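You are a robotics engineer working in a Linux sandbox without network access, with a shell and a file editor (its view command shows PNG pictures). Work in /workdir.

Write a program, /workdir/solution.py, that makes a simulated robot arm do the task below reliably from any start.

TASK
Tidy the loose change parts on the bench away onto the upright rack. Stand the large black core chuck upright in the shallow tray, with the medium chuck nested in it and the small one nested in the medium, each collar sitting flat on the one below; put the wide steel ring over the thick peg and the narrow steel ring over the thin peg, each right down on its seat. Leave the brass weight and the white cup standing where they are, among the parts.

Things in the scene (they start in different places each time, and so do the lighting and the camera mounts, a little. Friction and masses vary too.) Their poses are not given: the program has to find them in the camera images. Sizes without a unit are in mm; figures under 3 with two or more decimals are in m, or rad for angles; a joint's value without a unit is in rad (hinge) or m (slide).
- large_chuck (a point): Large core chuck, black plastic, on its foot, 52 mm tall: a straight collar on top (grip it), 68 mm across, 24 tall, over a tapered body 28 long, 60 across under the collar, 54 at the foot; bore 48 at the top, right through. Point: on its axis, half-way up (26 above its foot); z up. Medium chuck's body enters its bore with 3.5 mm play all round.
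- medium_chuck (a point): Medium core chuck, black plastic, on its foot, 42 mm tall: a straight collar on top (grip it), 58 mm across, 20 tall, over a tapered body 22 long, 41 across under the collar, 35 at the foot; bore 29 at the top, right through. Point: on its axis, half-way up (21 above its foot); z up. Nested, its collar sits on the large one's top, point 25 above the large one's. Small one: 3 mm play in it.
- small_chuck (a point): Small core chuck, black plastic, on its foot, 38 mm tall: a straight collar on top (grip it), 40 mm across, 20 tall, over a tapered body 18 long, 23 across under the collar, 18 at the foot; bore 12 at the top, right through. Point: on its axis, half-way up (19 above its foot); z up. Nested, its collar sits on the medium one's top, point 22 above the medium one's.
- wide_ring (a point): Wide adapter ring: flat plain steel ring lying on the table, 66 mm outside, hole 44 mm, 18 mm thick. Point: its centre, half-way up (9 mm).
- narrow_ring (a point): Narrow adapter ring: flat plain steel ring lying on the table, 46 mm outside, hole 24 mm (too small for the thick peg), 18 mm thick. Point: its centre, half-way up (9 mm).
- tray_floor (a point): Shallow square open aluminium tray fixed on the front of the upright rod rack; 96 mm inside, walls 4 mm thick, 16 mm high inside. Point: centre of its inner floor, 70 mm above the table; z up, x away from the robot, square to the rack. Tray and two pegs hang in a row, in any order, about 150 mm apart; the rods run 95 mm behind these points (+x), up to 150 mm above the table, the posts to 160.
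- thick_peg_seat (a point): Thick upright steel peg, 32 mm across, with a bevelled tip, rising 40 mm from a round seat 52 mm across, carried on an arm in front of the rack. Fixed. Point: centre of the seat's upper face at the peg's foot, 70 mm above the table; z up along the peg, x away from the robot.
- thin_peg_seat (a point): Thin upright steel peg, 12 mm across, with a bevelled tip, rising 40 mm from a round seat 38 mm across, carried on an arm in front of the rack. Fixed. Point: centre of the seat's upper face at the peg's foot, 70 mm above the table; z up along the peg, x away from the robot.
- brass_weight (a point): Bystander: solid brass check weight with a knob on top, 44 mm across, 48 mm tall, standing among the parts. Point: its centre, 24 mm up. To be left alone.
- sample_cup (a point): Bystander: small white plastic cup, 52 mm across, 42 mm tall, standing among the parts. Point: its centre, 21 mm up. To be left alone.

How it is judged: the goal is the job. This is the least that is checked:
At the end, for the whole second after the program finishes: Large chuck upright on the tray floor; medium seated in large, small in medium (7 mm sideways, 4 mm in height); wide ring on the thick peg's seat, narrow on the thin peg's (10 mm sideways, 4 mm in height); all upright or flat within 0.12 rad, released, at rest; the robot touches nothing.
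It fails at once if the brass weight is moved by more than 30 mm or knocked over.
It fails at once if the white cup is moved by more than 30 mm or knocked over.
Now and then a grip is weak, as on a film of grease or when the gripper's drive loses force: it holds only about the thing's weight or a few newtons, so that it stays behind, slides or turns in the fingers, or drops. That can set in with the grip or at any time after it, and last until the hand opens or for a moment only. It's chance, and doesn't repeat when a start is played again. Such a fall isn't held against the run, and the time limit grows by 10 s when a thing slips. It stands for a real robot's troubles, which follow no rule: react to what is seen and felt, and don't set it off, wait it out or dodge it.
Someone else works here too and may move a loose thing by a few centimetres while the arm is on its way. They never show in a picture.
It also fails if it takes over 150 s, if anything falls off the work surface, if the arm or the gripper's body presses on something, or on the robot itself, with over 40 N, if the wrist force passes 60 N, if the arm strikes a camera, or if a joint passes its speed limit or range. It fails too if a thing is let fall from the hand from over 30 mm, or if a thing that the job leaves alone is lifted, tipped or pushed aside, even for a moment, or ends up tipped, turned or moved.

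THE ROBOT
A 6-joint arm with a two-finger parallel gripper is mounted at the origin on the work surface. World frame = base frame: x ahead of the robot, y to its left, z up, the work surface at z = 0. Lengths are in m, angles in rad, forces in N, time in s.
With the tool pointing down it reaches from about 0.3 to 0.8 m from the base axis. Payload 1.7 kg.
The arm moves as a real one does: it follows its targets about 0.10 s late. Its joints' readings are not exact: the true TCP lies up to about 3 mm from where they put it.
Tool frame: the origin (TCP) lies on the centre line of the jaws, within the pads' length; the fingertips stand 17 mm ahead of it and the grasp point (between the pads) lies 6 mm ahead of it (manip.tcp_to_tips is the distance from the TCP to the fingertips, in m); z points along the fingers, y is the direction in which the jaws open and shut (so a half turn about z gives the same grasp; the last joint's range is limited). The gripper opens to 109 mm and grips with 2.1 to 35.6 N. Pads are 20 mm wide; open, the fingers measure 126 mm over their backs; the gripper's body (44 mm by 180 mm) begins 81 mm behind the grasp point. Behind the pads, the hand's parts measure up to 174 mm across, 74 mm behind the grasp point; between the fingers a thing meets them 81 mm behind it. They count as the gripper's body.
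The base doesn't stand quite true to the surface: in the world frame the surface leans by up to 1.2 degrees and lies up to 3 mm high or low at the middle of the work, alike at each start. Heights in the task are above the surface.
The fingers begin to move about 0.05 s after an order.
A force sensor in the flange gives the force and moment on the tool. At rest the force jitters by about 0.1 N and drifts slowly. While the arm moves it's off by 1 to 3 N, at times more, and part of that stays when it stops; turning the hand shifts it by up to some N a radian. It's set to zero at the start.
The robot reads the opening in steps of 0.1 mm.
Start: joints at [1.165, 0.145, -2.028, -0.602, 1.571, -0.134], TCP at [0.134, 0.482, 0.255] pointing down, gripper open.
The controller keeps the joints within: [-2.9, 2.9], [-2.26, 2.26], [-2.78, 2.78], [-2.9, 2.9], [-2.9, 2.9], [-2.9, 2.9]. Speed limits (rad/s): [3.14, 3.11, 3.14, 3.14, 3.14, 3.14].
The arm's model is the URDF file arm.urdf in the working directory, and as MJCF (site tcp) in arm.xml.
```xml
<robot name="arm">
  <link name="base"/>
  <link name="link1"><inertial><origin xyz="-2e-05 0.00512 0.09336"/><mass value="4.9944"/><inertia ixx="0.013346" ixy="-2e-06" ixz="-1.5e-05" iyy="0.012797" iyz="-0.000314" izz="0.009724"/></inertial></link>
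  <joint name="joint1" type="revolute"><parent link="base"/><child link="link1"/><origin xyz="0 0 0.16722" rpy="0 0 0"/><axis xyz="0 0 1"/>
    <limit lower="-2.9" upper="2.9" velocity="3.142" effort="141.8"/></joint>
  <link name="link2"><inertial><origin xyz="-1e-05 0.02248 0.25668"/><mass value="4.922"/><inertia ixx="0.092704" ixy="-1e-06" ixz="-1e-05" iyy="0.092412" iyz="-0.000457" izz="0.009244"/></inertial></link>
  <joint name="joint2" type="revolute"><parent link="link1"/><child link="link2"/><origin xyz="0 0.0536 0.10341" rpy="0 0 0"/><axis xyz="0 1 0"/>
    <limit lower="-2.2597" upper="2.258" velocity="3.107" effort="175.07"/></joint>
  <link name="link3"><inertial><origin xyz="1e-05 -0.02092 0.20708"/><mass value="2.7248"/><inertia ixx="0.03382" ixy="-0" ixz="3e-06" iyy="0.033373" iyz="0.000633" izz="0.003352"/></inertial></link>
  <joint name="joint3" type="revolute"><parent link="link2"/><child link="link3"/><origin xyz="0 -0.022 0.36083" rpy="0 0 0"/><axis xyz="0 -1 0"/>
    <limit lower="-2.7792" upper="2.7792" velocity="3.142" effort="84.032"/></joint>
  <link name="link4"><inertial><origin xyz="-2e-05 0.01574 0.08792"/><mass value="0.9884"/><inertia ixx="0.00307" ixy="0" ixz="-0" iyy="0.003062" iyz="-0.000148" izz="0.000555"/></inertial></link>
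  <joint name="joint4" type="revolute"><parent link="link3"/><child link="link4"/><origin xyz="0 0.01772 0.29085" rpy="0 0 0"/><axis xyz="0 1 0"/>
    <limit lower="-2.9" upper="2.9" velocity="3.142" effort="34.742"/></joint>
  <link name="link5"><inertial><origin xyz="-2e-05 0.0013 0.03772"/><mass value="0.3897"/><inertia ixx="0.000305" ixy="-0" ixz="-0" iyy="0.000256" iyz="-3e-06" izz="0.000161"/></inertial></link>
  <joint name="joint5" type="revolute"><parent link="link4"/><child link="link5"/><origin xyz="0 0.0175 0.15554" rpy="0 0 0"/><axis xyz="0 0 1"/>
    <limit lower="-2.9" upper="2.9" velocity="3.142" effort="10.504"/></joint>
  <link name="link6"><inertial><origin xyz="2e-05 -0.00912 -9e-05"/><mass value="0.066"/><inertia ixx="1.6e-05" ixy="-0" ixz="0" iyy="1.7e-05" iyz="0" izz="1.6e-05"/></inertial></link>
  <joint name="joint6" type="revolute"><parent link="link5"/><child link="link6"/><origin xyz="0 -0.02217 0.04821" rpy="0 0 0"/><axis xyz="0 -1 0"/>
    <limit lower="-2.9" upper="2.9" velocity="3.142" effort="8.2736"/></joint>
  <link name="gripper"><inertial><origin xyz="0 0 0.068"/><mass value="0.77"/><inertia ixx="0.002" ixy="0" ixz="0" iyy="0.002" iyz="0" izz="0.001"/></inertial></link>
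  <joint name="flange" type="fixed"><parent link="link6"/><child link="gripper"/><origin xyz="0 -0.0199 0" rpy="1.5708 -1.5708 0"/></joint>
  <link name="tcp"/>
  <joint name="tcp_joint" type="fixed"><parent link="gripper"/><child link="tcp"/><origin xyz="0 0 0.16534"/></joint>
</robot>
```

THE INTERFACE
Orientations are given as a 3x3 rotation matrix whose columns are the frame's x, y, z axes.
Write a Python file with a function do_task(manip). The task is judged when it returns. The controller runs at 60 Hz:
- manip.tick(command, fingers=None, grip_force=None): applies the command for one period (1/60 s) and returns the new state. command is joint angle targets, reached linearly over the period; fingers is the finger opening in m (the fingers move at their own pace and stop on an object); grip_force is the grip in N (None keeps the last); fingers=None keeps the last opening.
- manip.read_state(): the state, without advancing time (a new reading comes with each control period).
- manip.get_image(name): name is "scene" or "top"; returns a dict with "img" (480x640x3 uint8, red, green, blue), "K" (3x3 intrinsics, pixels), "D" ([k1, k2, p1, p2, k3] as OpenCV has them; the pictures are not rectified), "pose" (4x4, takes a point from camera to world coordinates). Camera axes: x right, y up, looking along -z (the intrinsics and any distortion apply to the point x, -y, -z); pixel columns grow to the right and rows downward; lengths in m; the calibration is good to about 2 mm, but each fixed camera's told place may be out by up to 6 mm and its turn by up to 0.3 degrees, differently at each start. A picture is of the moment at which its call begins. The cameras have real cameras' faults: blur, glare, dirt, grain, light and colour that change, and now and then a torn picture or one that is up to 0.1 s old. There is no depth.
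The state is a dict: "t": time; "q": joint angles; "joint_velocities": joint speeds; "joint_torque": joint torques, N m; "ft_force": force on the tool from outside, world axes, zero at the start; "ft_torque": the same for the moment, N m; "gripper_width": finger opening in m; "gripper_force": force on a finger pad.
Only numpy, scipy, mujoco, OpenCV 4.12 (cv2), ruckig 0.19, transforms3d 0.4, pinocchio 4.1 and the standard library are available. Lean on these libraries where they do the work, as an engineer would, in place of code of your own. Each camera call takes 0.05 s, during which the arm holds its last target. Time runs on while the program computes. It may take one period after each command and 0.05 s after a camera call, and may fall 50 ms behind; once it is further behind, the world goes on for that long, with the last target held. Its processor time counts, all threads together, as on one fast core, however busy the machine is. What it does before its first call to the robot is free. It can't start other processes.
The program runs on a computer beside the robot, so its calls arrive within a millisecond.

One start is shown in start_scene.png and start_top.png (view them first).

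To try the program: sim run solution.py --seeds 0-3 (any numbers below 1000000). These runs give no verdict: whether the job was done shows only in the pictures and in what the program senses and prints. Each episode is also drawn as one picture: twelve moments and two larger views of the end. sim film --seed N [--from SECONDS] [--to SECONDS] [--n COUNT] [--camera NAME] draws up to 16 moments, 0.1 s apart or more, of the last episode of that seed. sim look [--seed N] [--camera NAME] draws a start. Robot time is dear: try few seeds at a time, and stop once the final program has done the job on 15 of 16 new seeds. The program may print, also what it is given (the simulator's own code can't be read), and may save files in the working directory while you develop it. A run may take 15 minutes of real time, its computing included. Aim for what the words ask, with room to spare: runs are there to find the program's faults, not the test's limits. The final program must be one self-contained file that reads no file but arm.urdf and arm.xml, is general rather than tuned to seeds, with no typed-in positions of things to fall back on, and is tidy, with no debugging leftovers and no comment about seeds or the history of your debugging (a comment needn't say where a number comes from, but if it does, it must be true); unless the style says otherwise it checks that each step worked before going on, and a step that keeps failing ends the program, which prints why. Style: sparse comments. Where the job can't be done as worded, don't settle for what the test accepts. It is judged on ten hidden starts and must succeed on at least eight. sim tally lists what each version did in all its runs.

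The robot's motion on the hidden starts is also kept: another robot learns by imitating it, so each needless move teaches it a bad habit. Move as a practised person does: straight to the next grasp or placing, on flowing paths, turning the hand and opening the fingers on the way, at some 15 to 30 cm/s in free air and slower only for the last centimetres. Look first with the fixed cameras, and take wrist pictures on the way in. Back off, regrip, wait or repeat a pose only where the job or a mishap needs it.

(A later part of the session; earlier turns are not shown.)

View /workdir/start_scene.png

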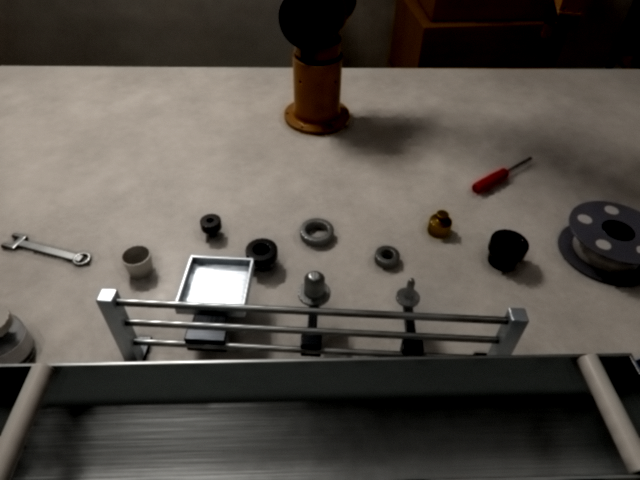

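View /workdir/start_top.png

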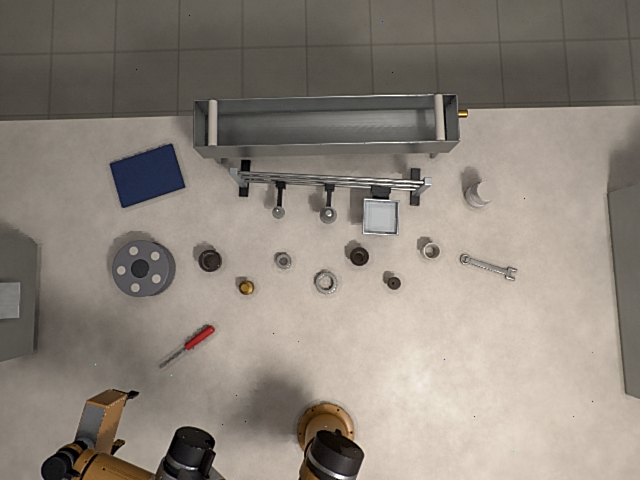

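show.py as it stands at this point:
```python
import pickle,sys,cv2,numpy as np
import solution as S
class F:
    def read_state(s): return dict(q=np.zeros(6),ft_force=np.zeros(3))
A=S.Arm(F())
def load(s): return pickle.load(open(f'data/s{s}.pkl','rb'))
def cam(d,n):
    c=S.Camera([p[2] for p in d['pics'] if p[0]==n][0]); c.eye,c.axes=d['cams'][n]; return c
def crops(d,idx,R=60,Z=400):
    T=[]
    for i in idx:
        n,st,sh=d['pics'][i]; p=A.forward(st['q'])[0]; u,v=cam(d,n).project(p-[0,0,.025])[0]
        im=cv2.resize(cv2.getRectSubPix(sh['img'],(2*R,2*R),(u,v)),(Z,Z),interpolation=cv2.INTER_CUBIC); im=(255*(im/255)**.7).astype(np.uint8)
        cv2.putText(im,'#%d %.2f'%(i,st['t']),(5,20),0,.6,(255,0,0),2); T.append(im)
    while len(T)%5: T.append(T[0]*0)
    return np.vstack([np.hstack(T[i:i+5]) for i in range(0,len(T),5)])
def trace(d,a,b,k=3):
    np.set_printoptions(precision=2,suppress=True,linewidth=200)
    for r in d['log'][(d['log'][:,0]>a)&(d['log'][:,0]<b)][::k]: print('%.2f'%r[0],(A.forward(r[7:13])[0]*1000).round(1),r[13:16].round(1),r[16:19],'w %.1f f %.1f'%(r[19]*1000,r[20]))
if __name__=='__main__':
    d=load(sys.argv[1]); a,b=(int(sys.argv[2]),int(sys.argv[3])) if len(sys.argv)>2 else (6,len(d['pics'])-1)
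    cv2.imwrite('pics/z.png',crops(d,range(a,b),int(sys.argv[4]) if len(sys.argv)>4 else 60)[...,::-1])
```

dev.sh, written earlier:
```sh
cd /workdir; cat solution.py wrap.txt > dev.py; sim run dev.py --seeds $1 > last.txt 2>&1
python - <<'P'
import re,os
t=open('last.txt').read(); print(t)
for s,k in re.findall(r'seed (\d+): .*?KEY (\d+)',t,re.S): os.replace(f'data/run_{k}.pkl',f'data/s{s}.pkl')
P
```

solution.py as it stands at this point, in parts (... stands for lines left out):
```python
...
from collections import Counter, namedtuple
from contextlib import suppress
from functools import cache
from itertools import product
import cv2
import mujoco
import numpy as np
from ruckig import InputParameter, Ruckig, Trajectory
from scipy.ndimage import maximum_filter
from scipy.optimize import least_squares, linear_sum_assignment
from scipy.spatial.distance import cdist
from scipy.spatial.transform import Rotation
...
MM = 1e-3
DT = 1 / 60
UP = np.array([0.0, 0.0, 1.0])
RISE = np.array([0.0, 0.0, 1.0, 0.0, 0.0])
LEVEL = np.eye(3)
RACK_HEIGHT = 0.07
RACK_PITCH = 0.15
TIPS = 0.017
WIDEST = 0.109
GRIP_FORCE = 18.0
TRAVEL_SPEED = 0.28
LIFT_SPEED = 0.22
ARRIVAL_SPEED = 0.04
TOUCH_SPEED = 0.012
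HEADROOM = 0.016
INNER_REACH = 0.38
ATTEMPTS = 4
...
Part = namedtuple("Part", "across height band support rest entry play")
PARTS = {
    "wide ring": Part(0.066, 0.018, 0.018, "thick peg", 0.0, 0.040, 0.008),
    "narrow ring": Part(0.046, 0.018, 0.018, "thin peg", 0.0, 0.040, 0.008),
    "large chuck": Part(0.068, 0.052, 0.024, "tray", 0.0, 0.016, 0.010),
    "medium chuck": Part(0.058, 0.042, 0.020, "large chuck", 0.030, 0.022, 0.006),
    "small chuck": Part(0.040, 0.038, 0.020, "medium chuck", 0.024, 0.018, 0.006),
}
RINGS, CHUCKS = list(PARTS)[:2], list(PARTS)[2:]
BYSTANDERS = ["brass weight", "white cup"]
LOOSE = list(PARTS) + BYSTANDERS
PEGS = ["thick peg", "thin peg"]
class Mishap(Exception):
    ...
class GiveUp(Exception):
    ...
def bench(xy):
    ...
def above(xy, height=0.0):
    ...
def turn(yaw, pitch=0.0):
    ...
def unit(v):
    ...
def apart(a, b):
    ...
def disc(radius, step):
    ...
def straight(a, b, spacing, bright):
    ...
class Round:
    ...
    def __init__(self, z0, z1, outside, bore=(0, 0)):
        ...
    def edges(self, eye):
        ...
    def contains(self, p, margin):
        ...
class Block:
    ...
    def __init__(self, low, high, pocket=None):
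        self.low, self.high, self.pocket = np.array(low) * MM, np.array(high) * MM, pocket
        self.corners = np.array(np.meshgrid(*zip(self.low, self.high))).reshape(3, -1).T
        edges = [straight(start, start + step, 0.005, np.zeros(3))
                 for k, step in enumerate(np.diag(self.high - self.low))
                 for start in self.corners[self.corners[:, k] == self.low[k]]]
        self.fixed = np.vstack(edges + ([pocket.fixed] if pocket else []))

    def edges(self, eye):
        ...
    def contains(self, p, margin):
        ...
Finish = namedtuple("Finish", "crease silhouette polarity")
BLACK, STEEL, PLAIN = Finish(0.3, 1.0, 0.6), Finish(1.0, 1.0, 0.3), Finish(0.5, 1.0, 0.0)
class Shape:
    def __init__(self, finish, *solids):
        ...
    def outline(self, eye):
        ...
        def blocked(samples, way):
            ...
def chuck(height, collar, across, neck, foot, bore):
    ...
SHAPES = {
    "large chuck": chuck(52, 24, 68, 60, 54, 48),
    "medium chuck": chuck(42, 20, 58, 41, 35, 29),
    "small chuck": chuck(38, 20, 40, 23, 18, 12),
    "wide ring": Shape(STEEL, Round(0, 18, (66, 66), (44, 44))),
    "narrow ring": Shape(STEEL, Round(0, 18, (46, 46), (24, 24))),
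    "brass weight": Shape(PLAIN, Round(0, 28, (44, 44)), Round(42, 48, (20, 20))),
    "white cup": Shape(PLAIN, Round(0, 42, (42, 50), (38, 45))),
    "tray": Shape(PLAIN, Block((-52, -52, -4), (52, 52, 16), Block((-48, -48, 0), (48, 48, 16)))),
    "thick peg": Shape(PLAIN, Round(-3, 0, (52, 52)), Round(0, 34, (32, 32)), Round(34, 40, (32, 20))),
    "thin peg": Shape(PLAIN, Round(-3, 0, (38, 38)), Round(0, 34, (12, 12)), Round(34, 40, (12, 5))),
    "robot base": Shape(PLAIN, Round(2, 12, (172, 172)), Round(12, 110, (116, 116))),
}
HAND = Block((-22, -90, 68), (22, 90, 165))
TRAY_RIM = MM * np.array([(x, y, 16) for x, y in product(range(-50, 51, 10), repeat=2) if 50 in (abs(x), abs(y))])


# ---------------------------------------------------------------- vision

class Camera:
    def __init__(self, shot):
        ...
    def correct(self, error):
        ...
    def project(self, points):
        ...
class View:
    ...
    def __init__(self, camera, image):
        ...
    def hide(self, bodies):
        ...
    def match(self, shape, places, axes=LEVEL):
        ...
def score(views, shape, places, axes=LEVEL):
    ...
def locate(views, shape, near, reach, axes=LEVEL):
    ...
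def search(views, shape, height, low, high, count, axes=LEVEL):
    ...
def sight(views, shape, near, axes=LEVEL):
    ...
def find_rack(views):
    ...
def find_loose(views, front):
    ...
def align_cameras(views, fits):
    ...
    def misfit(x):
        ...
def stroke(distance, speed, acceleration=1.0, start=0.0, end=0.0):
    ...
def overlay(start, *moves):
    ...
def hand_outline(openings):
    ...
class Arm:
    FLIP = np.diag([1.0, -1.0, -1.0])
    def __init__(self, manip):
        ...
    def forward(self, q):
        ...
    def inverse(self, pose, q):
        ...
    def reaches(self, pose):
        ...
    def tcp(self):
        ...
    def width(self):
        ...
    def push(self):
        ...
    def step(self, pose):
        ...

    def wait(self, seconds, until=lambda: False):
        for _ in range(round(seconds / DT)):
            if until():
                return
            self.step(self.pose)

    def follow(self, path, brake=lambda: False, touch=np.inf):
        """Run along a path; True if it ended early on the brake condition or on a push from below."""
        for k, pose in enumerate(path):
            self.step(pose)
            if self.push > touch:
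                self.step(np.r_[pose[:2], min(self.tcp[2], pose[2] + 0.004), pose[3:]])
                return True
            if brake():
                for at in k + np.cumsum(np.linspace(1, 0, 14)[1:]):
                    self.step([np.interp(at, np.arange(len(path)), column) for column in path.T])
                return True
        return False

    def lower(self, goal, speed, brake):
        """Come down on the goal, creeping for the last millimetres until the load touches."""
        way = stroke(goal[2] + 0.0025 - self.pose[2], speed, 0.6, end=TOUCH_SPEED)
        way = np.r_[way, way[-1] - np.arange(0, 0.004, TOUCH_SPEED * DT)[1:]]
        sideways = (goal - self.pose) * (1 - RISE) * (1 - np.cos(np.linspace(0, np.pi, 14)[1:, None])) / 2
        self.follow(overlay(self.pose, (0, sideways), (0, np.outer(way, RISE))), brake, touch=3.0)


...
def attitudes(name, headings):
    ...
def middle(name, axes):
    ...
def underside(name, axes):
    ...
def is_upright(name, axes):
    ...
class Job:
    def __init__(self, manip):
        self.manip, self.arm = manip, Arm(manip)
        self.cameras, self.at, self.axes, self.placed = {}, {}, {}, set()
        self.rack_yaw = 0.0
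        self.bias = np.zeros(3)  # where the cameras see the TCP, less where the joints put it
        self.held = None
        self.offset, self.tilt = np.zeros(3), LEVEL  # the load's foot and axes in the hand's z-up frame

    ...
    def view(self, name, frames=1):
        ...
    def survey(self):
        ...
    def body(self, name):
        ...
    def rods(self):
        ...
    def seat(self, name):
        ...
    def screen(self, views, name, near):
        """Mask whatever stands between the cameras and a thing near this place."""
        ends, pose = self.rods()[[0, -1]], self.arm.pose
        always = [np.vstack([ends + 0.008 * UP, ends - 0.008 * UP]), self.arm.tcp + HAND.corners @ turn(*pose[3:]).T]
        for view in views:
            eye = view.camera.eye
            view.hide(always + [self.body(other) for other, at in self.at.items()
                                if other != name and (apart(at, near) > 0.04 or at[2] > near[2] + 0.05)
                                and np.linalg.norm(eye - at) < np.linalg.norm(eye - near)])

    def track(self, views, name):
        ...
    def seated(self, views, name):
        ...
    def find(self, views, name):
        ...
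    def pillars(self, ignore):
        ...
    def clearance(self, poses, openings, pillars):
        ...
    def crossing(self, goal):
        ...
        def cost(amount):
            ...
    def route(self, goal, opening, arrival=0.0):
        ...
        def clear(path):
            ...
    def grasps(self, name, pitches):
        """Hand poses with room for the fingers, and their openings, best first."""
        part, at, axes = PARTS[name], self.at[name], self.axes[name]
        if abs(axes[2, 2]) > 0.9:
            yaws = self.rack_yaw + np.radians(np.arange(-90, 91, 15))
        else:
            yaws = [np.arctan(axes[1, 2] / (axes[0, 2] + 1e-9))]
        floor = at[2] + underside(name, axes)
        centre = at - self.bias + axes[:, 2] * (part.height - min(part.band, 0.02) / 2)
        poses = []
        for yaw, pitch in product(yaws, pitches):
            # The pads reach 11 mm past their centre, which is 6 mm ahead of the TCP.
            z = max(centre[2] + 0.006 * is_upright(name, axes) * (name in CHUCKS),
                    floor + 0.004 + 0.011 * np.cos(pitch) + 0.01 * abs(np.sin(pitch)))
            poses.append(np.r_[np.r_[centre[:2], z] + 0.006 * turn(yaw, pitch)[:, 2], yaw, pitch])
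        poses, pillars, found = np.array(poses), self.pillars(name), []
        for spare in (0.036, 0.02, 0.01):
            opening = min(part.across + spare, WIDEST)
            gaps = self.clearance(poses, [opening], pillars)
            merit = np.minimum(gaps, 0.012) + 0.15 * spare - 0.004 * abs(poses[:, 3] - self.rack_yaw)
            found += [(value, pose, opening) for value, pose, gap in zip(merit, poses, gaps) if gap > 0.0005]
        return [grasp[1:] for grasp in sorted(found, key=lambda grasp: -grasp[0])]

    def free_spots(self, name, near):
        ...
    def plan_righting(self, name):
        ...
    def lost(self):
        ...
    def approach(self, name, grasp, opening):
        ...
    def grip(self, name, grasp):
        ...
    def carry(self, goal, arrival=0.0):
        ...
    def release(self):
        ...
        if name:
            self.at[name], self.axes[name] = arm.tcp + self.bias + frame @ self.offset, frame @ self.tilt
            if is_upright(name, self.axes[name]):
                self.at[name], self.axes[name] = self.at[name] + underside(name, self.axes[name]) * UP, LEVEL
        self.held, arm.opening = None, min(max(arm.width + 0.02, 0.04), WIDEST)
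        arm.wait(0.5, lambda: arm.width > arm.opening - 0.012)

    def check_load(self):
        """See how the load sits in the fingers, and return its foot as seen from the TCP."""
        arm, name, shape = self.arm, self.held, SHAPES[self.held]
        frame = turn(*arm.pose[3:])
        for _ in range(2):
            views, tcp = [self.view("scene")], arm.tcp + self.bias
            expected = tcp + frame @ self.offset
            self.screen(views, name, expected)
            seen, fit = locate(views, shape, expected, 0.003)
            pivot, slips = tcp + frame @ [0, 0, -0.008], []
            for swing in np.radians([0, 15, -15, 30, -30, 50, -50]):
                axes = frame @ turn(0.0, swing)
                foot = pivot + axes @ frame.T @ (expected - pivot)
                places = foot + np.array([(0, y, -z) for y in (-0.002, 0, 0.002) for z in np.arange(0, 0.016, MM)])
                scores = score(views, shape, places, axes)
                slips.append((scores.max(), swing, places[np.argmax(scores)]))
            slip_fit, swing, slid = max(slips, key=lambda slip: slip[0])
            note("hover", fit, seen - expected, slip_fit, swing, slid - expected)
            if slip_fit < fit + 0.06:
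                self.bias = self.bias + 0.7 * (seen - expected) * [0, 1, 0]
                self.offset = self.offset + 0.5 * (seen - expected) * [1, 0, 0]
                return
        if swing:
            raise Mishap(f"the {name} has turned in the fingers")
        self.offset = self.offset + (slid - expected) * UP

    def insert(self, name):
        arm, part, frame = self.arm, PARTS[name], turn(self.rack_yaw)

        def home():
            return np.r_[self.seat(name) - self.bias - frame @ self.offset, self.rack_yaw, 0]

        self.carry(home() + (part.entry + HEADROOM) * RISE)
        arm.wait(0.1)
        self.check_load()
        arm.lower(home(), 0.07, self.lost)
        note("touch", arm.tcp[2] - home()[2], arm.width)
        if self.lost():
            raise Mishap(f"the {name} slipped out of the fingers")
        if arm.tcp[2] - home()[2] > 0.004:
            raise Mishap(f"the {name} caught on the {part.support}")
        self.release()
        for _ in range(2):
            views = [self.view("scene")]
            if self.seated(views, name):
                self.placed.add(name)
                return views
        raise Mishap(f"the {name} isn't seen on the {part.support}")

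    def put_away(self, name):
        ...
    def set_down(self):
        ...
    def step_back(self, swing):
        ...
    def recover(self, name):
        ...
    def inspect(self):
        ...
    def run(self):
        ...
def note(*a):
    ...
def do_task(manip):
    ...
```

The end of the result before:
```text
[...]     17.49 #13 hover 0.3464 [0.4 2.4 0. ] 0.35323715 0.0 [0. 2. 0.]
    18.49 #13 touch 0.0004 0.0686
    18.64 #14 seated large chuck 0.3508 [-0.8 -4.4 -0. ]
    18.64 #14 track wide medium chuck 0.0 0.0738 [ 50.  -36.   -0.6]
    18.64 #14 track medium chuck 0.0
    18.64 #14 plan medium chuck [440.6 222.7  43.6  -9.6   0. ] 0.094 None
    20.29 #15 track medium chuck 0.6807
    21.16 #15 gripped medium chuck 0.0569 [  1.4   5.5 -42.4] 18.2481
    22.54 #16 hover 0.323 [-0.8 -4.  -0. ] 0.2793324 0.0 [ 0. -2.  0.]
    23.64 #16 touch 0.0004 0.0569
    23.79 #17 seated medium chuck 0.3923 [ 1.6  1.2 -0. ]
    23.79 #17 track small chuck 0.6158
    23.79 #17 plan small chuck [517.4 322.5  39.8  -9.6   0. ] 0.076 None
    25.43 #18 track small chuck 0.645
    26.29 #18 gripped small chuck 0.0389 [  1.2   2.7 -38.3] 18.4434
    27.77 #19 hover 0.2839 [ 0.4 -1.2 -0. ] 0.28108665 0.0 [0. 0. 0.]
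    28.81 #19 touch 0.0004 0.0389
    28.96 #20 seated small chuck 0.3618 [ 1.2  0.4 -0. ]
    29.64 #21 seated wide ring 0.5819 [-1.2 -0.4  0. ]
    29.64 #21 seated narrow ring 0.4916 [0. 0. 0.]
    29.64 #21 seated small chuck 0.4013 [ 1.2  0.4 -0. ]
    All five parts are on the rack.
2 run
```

```bash
cd /workdir; cat > t10.py <<'E'
from show import *
np.set_printoptions(precision=1,suppress=True,linewidth=200)
C=[]
for s in [0]+list(range(3,18)):
    d=load(s); c=cam(d,'scene'); n=None
    for t,i,a in d['notes']:
        if a[0]=='gripped': n=a[1]
        if a[0] in('hover','released'):
            p,R=A.forward(d['pics'][i][1]['q']); C.append((s,a[0],S.View(c,d['pics'][i][2]['img']),p,R@A.FLIP,d['at'][n]))
def ev(x,C):
    sh=S.Shape(S.PLAIN,S.Block((-x[0],-x[1],x[2]),(x[0],x[1],x[3])))
    return np.array([np.r_[(lambda f:np.r_[(f[0]-p)[:2]*1e3,f[1]*100])(S.locate([v],sh,p,.008,R)),(at-p)[:2]*1e3] for s,ph,v,p,R,at in C])
x=np.array([22,90,75,150.]); best=0
for z in range(130,175,3):
    sc=ev([22,90,75,z],C[::7])[:,2].mean()
    if sc>best: best,x[3]=sc,z
for st in(2,1):
  for i in range(4):
    for g in(-st,st):
        y=x.copy(); y[i]+=g; sc=ev(y,C[::7])[:,2].mean()
        if sc>best: best,x=sc,y
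print(x,best)
E=ev(x,C).reshape(-1,5,2,5)
for e in E: print('hand x',e[:,0,0],'y',e[:,0,1],'rel y',e[:,1,1],'part y',e[:,1,4],'part x',e[:,1,3],'fit',e[:,:,2].min().round())
print((E[:,:,0,1]-E[:,:,1,4]).mean(),(E[:,:,0,1]-E[:,:,1,4]).std(0))
E
OMP_NUM_THREADS=1 python t10.py
```

```text
[ 22.  90.  73. 166.] 57.24821790404942
hand x [-2.8 -1.6 -2.  -2.4 -2.4] y [ 0.8 -1.2 -0.8 -0.8 -0.8] rel y [ 0.8 -1.2 -0.4 -0.8 -0.8] part y [ 1.6  0.5  0.8  0.1 -0.1] part x [-0.4 -0.1 -0.5  1.6  1. ] fit 56.0
hand x [-2.4 -1.6 -2.  -2.  -2. ] y [2.8 2.4 2.4 2.4 2.8] rel y [2.8 2.  2.4 2.4 2.4] part y [2.9 2.3 1.2 1.9 3.4] part x [-0.2  1.3  2.1  2.5 -0.6] fit 51.0
hand x [-2.4 -2.  -2.  -2.  -2. ] y [2.  1.6 1.2 1.2 1.2] rel y [2.4 2.  1.2 1.2 1.2] part y [1.6 1.7 1.4 1.4 1.8] part x [1.3 0.1 2.3 2.7 2.2] fit 45.0
hand x [-1.2 -1.6 -1.2 -1.2 -1.2] y [1.2 2.4 2.  2.  2. ] rel y [0.8 2.4 2.  2.  2. ] part y [2.  2.4 1.  1.6 1.9] part x [ 1.1 -0.2  0.8  2.4  2.4] fit 58.0
hand x [-2.4 -1.2 -1.6 -2.  -2.4] y [4.4 2.8 3.2 3.2 3.6] rel y [4.4 2.4 3.2 3.2 3.2] part y [4.2 3.1 3.5 4.7 2.8] part x [-2.3  1.1  2.3  1.1  0.2] fit 49.0
hand x [-0.8 -2.  -0.4 -0.4 -0.4] y [1.2 1.2 1.6 1.6 1.6] rel y [1.2 1.2 1.6 1.6 1.6] part y [1.6 1.6 1.  1.8 1.8] part x [-0.1 -0.6  2.1  2.7  1.1] fit 48.0
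hand x [-0.8 -0.4  0.   0.   0. ] y [0.4 0.8 0.8 0.8 1.2] rel y [0.  0.8 0.8 0.8 0.8] part y [-1.3 -0.6  0.8  2.4  0.1] part x [-1.5  0.1  1.1  2.9  1.7] fit 46.0
hand x [-2.4 -4.  -2.8 -3.2 -2.8] y [1.6 2.  1.6 2.  1.6] rel y [2.  2.4 2.  2.  2. ] part y [2.2 2.7 1.1 1.7 1.9] part x [ 2.5 -2.9  6.   2.1  1.5] fit 50.0
hand x [-2.  -2.8 -2.  -1.6 -2. ] y [2.  1.6 2.4 2.4 2.8] rel y [2.  1.2 2.4 2.4 2.4] part y [1.6 0.6 2.2 0.3 2.5] part x [-0.9  0.4  1.9  1.3  1.4] fit 52.0
hand x [-0.4 -1.2 -0.8 -0.4 -0.4] y [2.  1.6 0.8 0.8 0.8] rel y [2.  1.6 0.8 1.2 0.8] part y [1.5 1.3 1.2 0.9 1. ] part x [ 0.1 -0.6  0.5  1.5  1.7] fit 49.0
hand x [-2.4 -2.4 -2.4 -2.4 -2.8] y [1.6 1.6 0.8 1.2 1.2] rel y [1.6 1.6 1.2 1.2 1.2] part y [0.5 0.7 1.6 0.7 0.5] part x [-0.6  0.1  0.3  0.7  0.2] fit 50.0
hand x [-3.2 -5.2 -2.8 -2.8 -3.2] y [2.  2.8 1.6 1.6 1.6] rel y [2.  2.4 1.6 1.6 1.6] part y [2.9 3.1 1.3 2.5 2.1] part x [ 0.7 -2.7  3.1  2.4  1.2] fit 53.0
hand x [-1.6 -4.  -2.  -2.4 -3.2] y [3.2 3.6 3.2 2.8 3.2] rel y [3.2 3.6 3.2 3.2 3.2] part y [3.6 4.4 6.  3.2 3.7] part x [-0.5 -3.   4.3  3.1  3.2] fit 45.0
hand x [-1.2 -2.  -2.4 -2.8 -2.4] y [0.8 0.4 0.8 0.8 0.4] rel y [0.8 0.8 0.8 0.8 0.8] part y [1.  0.9 1.4 0.2 0.3] part x [-0.4 -0.2  1.5 -1.4  1.9] fit 54.0
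hand x [ 0.  -1.2 -0.4 -0.4  0. ] y [1.6 1.2 0.  0.  0. ] rel y [1.2 0.8 0.  0.  0. ] part y [ 1.3  1.2  1.7  0.4 -0.6] part x [ 3.5 -0.1  0.8  1.   2.5] fit 50.0
hand x [-2.4 -3.2 -2.  -2.  -2. ] y [3.2 3.2 2.8 2.8 2.8] rel y [3.2 3.2 2.8 2.8 2.8] part y [3.9 4.4 3.  3.7 3.8] part x [0.7 0.2 0.5 1.  3.6] fit 51.0
-0.1351277641564917 [0.7 0.8 1.  0.9 0.6]
```

```bash
cd /workdir; python - <<'E'
s=open('solution.py').read()
def rep(a,b):
    global s
    assert s.count(a)==1,a
    s=s.replace(a,b)
rep("HAND = Block((-22, -90, 68), (22, 90, 165))","HAND = Shape(PLAIN, Block((-22, -90, 73), (22, 90, 166)))")
rep("HAND.corners @","HAND.points[::4] @")
rep("        self.corners = np.array(","        corners = np.array(")
rep("self.corners[self.corners[:, k]","corners[corners[:, k]")
rep("""        way = np.r_[way, way[-1] - np.arange(0, 0.004, TOUCH_SPEED * DT)[1:]]""","""        way = np.r_[way, way[-1] - np.arange(0, 0.005, TOUCH_SPEED * DT)[1:]]""")
rep("""        self.follow(overlay(self.pose, (0, sideways), (0, np.outer(way, RISE))), brake, touch=3.0)
""","""        if not self.follow(overlay(self.pose, (0, sideways), (0, np.outer(way, RISE))), brake, touch=3.0):
            self.stop_pressing()
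""")
rep("""                self.step(np.r_[pose[:2], min(self.tcp[2], pose[2] + 0.004), pose[3:]])
""","""                self.stop_pressing()
""")
rep("""    def follow(self""","""    def stop_pressing(self):
        \"\"\"Take the target back up to where the lagging arm has got to.\"\"\"
        self.step(self.pose + np.clip(self.tcp[2] - self.pose[2], 0, 0.006) * RISE)

    def follow(self""")
rep("""        centre = at - self.bias + axes[:, 2] * (part.height - min(part.band, 0.02) / 2)
""","""        centre = at - self.bias + axes[:, 2] * (part.height - part.band / 2)
        if is_upright(name, axes):
            floor += part.height - part.band
""")
rep("""            z = max(centre[2] + 0.006 * is_upright(name, axes) * (name in CHUCKS),
                    floor + 0.004 + 0.011 * np.cos(pitch) + 0.01 * abs(np.sin(pitch)))
""","""            z = max(centre[2], floor + 0.0045 + 0.011 * np.cos(pitch) + 0.01 * abs(np.sin(pitch)))
""")
a=s.index("    def check_load"); b=s.index("    def insert(")
s=s[:a]+'''    def check_load(self):
        """See where the hand is and how the load sits in its fingers."""
        arm, name, shape = self.arm, self.held, SHAPES[self.held]
        frame = turn(*arm.pose[3:])
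        for _ in range(2):
            views, tcp = [self.view("scene")], arm.tcp
            hand, hand_fit = locate(views, HAND, tcp, 0.007, frame)
            if hand_fit > 0.35:
                self.bias[1] = hand[1] - tcp[1]
            pivot = tcp + self.bias - 0.008 * UP
            expected = tcp + self.bias + frame @ self.offset
            self.screen(views, name, expected)

            def best(swing, shifts):
                axes = frame @ turn(0.0, swing)
                foot = pivot + axes @ frame.T @ (expected - pivot)
                scores = score(views, shape, foot + shifts, axes)
                return scores.max(), swing, shifts[np.argmax(scores)]

            fit, _, shift = best(0.0, np.outer(np.arange(-0.004, 0.0041, 0.0005), [1, 0, 0]))
            slides = np.outer(np.arange(0, 0.016, MM), -UP)
            slip_fit, swing, slide = max((best(a, slides) for a in np.radians([0, 15, -15, 30, -30, 50, -50])),
                                         key=lambda found: found[0])
            note("hover", hand_fit, hand - tcp, fit, shift, slip_fit, swing, slide)
            if slip_fit < fit + 0.1:
                self.offset = self.offset + shift / 2
                return
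        if swing:
            raise Mishap(f"the {name} has turned in the fingers")
        self.offset = self.offset + slide

'''+s[b:]
rep("self.bias = np.zeros(3)  # where the cameras see the TCP, less where the joints put it","self.bias = np.zeros(3)  # where the hand is seen, less where the joints put it")
open('solution.py','w').write(s)

w=open('wrap.txt').read()
w=w.replace("        r=s.m.tick(q,","""        j=s.jobs[0] if s.jobs else None
        if j and j.held and INJ and j.held==INJ[0][0]:
            s.t0=s.t0 or s.t
            if s.t-s.t0>INJ[0][1]:
                s.cur=INJ.pop(0); s.until=s.t+s.cur[3]; s.t0=0; note('INJECT',s.cur,j.arm.tcp)
        if s.t<s.until:
            if s.cur[2]=='open': fingers=PARTS[s.cur[0]].across+0.003
            else: grip_force=s.cur[2]
        r=s.m.tick(q,""").replace("s.t=0\n","s.t=0; s.t0=0; s.until=0\n").replace("jobs=[]","jobs=r.jobs=[]")
open('wrap.txt','w').write(w)
d=open('dev.sh').read().replace("> dev.py;","> dev.py; echo \"INJ=${2:-[]}\" >> dev.py; echo \"$3\" >> dev.py;")
open('dev.sh','w').write(d)
E
bash dev.sh 20-21 "[('wide ring',0.1,'open',0.25),('narrow ring',0.9,'open',0.2),('medium chuck',0.8,'open',0.2)]" | grep -v -e KEY -e "track" | cut -c1-250
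```

```text
seed 20: ran (33.66 s, 3.01 s of it while the program computed)
  peaks (forces smoothed over 0.04 s; joint_speed as a share of its limit): {'wrist_N': 3.88, 'joint_speed': 0.38}; upsets: ['chuck_large was moved 26 mm at 8.2 s']
  printed:
    0.00 #5 survey [0.52, 0.53, 0.58, 0.41, 0.57, 0.59, 0.67, 0.67, 0.69, 0.57]
    0.00 #5 plan narrow ring [527.5 106.1  19.5  28.4   0. ] 0.082 None
    4.45 #6 gripped narrow ring 0.046 [  0.4   0.5 -20.5] 18.0517
    5.78 #7 hover 0.6161 [-1.6  0.4  0. ] 0.42098364 [-1.5 -0.  -0. ] 0.34785098 0.0 [-0. -0. -0.]
    7.20 #7 touch -0.0001 0.046
    7.35 #8 seated narrow ring 0.5481 [ 0.8 -0.8 -0. ]
    7.35 #8 plan wide ring [ 539.3 -120.5   17.7   28.4    0. ] 0.102 None
    9.73 #9 gripped wide ring 0.0667 [  0.6   0.5 -20.4] 18.0204
    9.85 #9 INJECT ('wide ring', 0.1, 'open', 0.25) [ 538.6 -120.7   16.6]
    Trying again: the wide ring slipped out of the fingers.
    12.08 #15 seated wide ring 0.1299 [-2.8 -6.8 -0. ]
    12.08 #15 find wide ring 0.4904 [ 540.4 -115.2   -3.8] [   0.    0. 1000.]
    12.08 #15 plan wide ring [ 540.4 -115.6   17.7   28.4    0. ] 0.102 None
    16.46 #16 gripped wide ring 0.0667 [  0.6   0.6 -20.4] 18.0206
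    18.09 #17 hover 0.4932 [-2.4  0.8  0. ] 0.07403723 [2.5 0.  0. ] 0.19479756 -0.5236 [-0. -0. -0.]
    18.09 #18 hover 0.4848 [-2.4  1.2  0. ] 0.07894979 [2. 0. 0.] 0.19645092 -0.5236 [-0. -0. -0.]
    Trying again: the wide ring has turned in the fingers.
    21.89 #19 plan wide ring [521.  120.2  19.7  28.4   0. ] 0.102 None
    23.27 #20 gripped wide ring 0.0667 [  1.    1.2 -20. ] 18.0198
    24.61 #21 hover 0.4968 [-2.4  0.8  0. ] 0.07438096 [2.5 0.  0. ] 0.18494864 -0.5236 [-0. -0. -1.]
    24.61 #22 hover 0.4969 [-2.8  0.4  0. ] 0.075374104 [2.5 0.  0. ] 0.18428963 -0.5236 [-0. -0. -1.]
    Trying again: the wide ring has turned in the fingers.
    28.44 #23 plan wide ring [521.3 120.   19.7  28.4   0. ] 0.102 None
    29.82 #24 gripped wide ring 0.0667 [  1.    0.4 -20. ] 18.0202
    31.16 #25 hover 0.502 [-2.4  0.8  0. ] 0.07926184 [2.5 0.  0. ] 0.18059704 -0.5236 [-0. -0. -1.]
    31.16 #26 hover 0.4981 [-2.4  0.4  0. ] 0.075898044 [3. 0. 0.] 0.18351947 -0.5236 [-0. -0. -1.]
    Stopped: the wide ring has turned in the fingers, after 4 tries.
seed 21: ran (39.74 s, 2.74 s of it while the program computed)
  peaks (forces smoothed over 0.04 s; joint_speed as a share of its limit): {'wrist_N': 4.02, 'joint_speed': 0.41}
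  printed:
    0.00 #5 survey [0.46, 0.53, 0.58, 0.59, 0.55, 0.49, 0.61, 0.76, 0.61, 0.59]
    0.00 #5 plan narrow ring [442.8 235.   21.1 -56.3   0. ] 0.082 None
    4.21 #6 gripped narrow ring 0.0446 [  0.3   0.5 -20.5] 14.8815
    5.92 #7 hover 0.4803 [-3.6  1.2  0. ] 0.30556607 [-2. -0. -0.] 0.22803667 0.2618 [-0. -0. -1.]
    7.34 #7 touch 0.0 0.0446
    7.49 #8 seated narrow ring 0.468 [ 1.2 -0.8 -0. ]
    7.49 #8 plan wide ring [535.2 115.2  19.6 -56.3   0. ] 0.102 None
    9.94 #9 gripped wide ring 0.0666 [  0.7   1.2 -20.3] 18.0195
    10.06 #9 INJECT ('wide ring', 0.1, 'open', 0.25) [534.5 115.2  18.4]
    Trying again: the wide ring slipped out of the fingers.
    12.36 #15 seated wide ring 0.1551 [ 0.4 -5.2 -0. ]
    12.36 #15 find wide ring 0.5115 [536.6 116.4  -1.9] [   0.    0. 1000.]
    12.36 #15 plan wide ring [536.6 115.2  19.6 -56.3   0. ] 0.102 None
    16.12 #16 gripped wide ring 0.0666 [  0.5   1.2 -20.4] 18.0229
    17.46 #17 hover 0.5254 [-4.4  2.   0. ] 0.49938884 [-2.5 -0.  -0. ] 0.3542104 0.2618 [-0. -0. -2.]
    18.88 #17 touch -0.0001 0.0666
    19.02 #18 seated wide ring 0.4072 [0. 0. 0.]
    19.02 #18 plan large chuck [ 516.8 -122.4   45.8  -56.3    0. ] 0.104 None
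    21.68 #19 gripped large chuck 0.0687 [  1.    1.8 -48. ] 18.0226
    23.01 #20 hover 0.5187 [-2.8 -0.4  0. ] 0.3449821 [-0.5 -0.  -0. ] 0.34769785 0.0 [-0. -0. -0.]
    24.07 #20 touch -0.0001 0.0687
    24.23 #21 seated large chuck 0.3399 [ 0.8 -0.8 -0. ]
    24.23 #21 plan medium chuck [530.  334.5  43.3 -56.3   0. ] 0.094 None
    27.54 #22 gripped medium chuck 0.0578 [  0.3  -0.4 -42.4] 18.0682
    29.94 #23 hover 0.5281 [-2.4 -0.4  0. ] 0.3262456 [0.5 0.  0. ] 0.34995422 0.0 [-0. -0. -0.]
    31.09 #23 touch 0.0001 0.0578
    31.24 #24 seated medium chuck 0.3553 [ 1.6  0.4 -0. ]
    31.24 #24 plan small chuck [ 517.8 -332.    34.2  -56.3    0. ] 0.076 None
    33.89 #25 gripped small chuck 0.0397 [  0.7  -0.9 -38. ] 18.0799
    35.38 #26 hover 0.5001 [-2.8 -0.8  0. ] 0.24550009 [0. 0. 0.] 0.3240694 0.5236 [-0. -0. -1.]
    36.46 #26 touch 0.0 0.0397
    36.61 #27 seated small chuck 0.336 [-0.4  1.2  0. ]
    37.29 #28 seated wide ring 0.5226 [0.4 0.4 0. ]
    37.29 #28 seated narrow ring 0.5834 [ 1.2 -0.4 -0. ]
    37.29 #28 seated small chuck 0.3652 [-0.4  0.8  0. ]
    All five parts are on the rack.
seed 20 drawn, picture: /workdir/pics/film_39_20.png
seed 21 drawn, picture: /workdir/pics/film_39_21.png
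2 run
```

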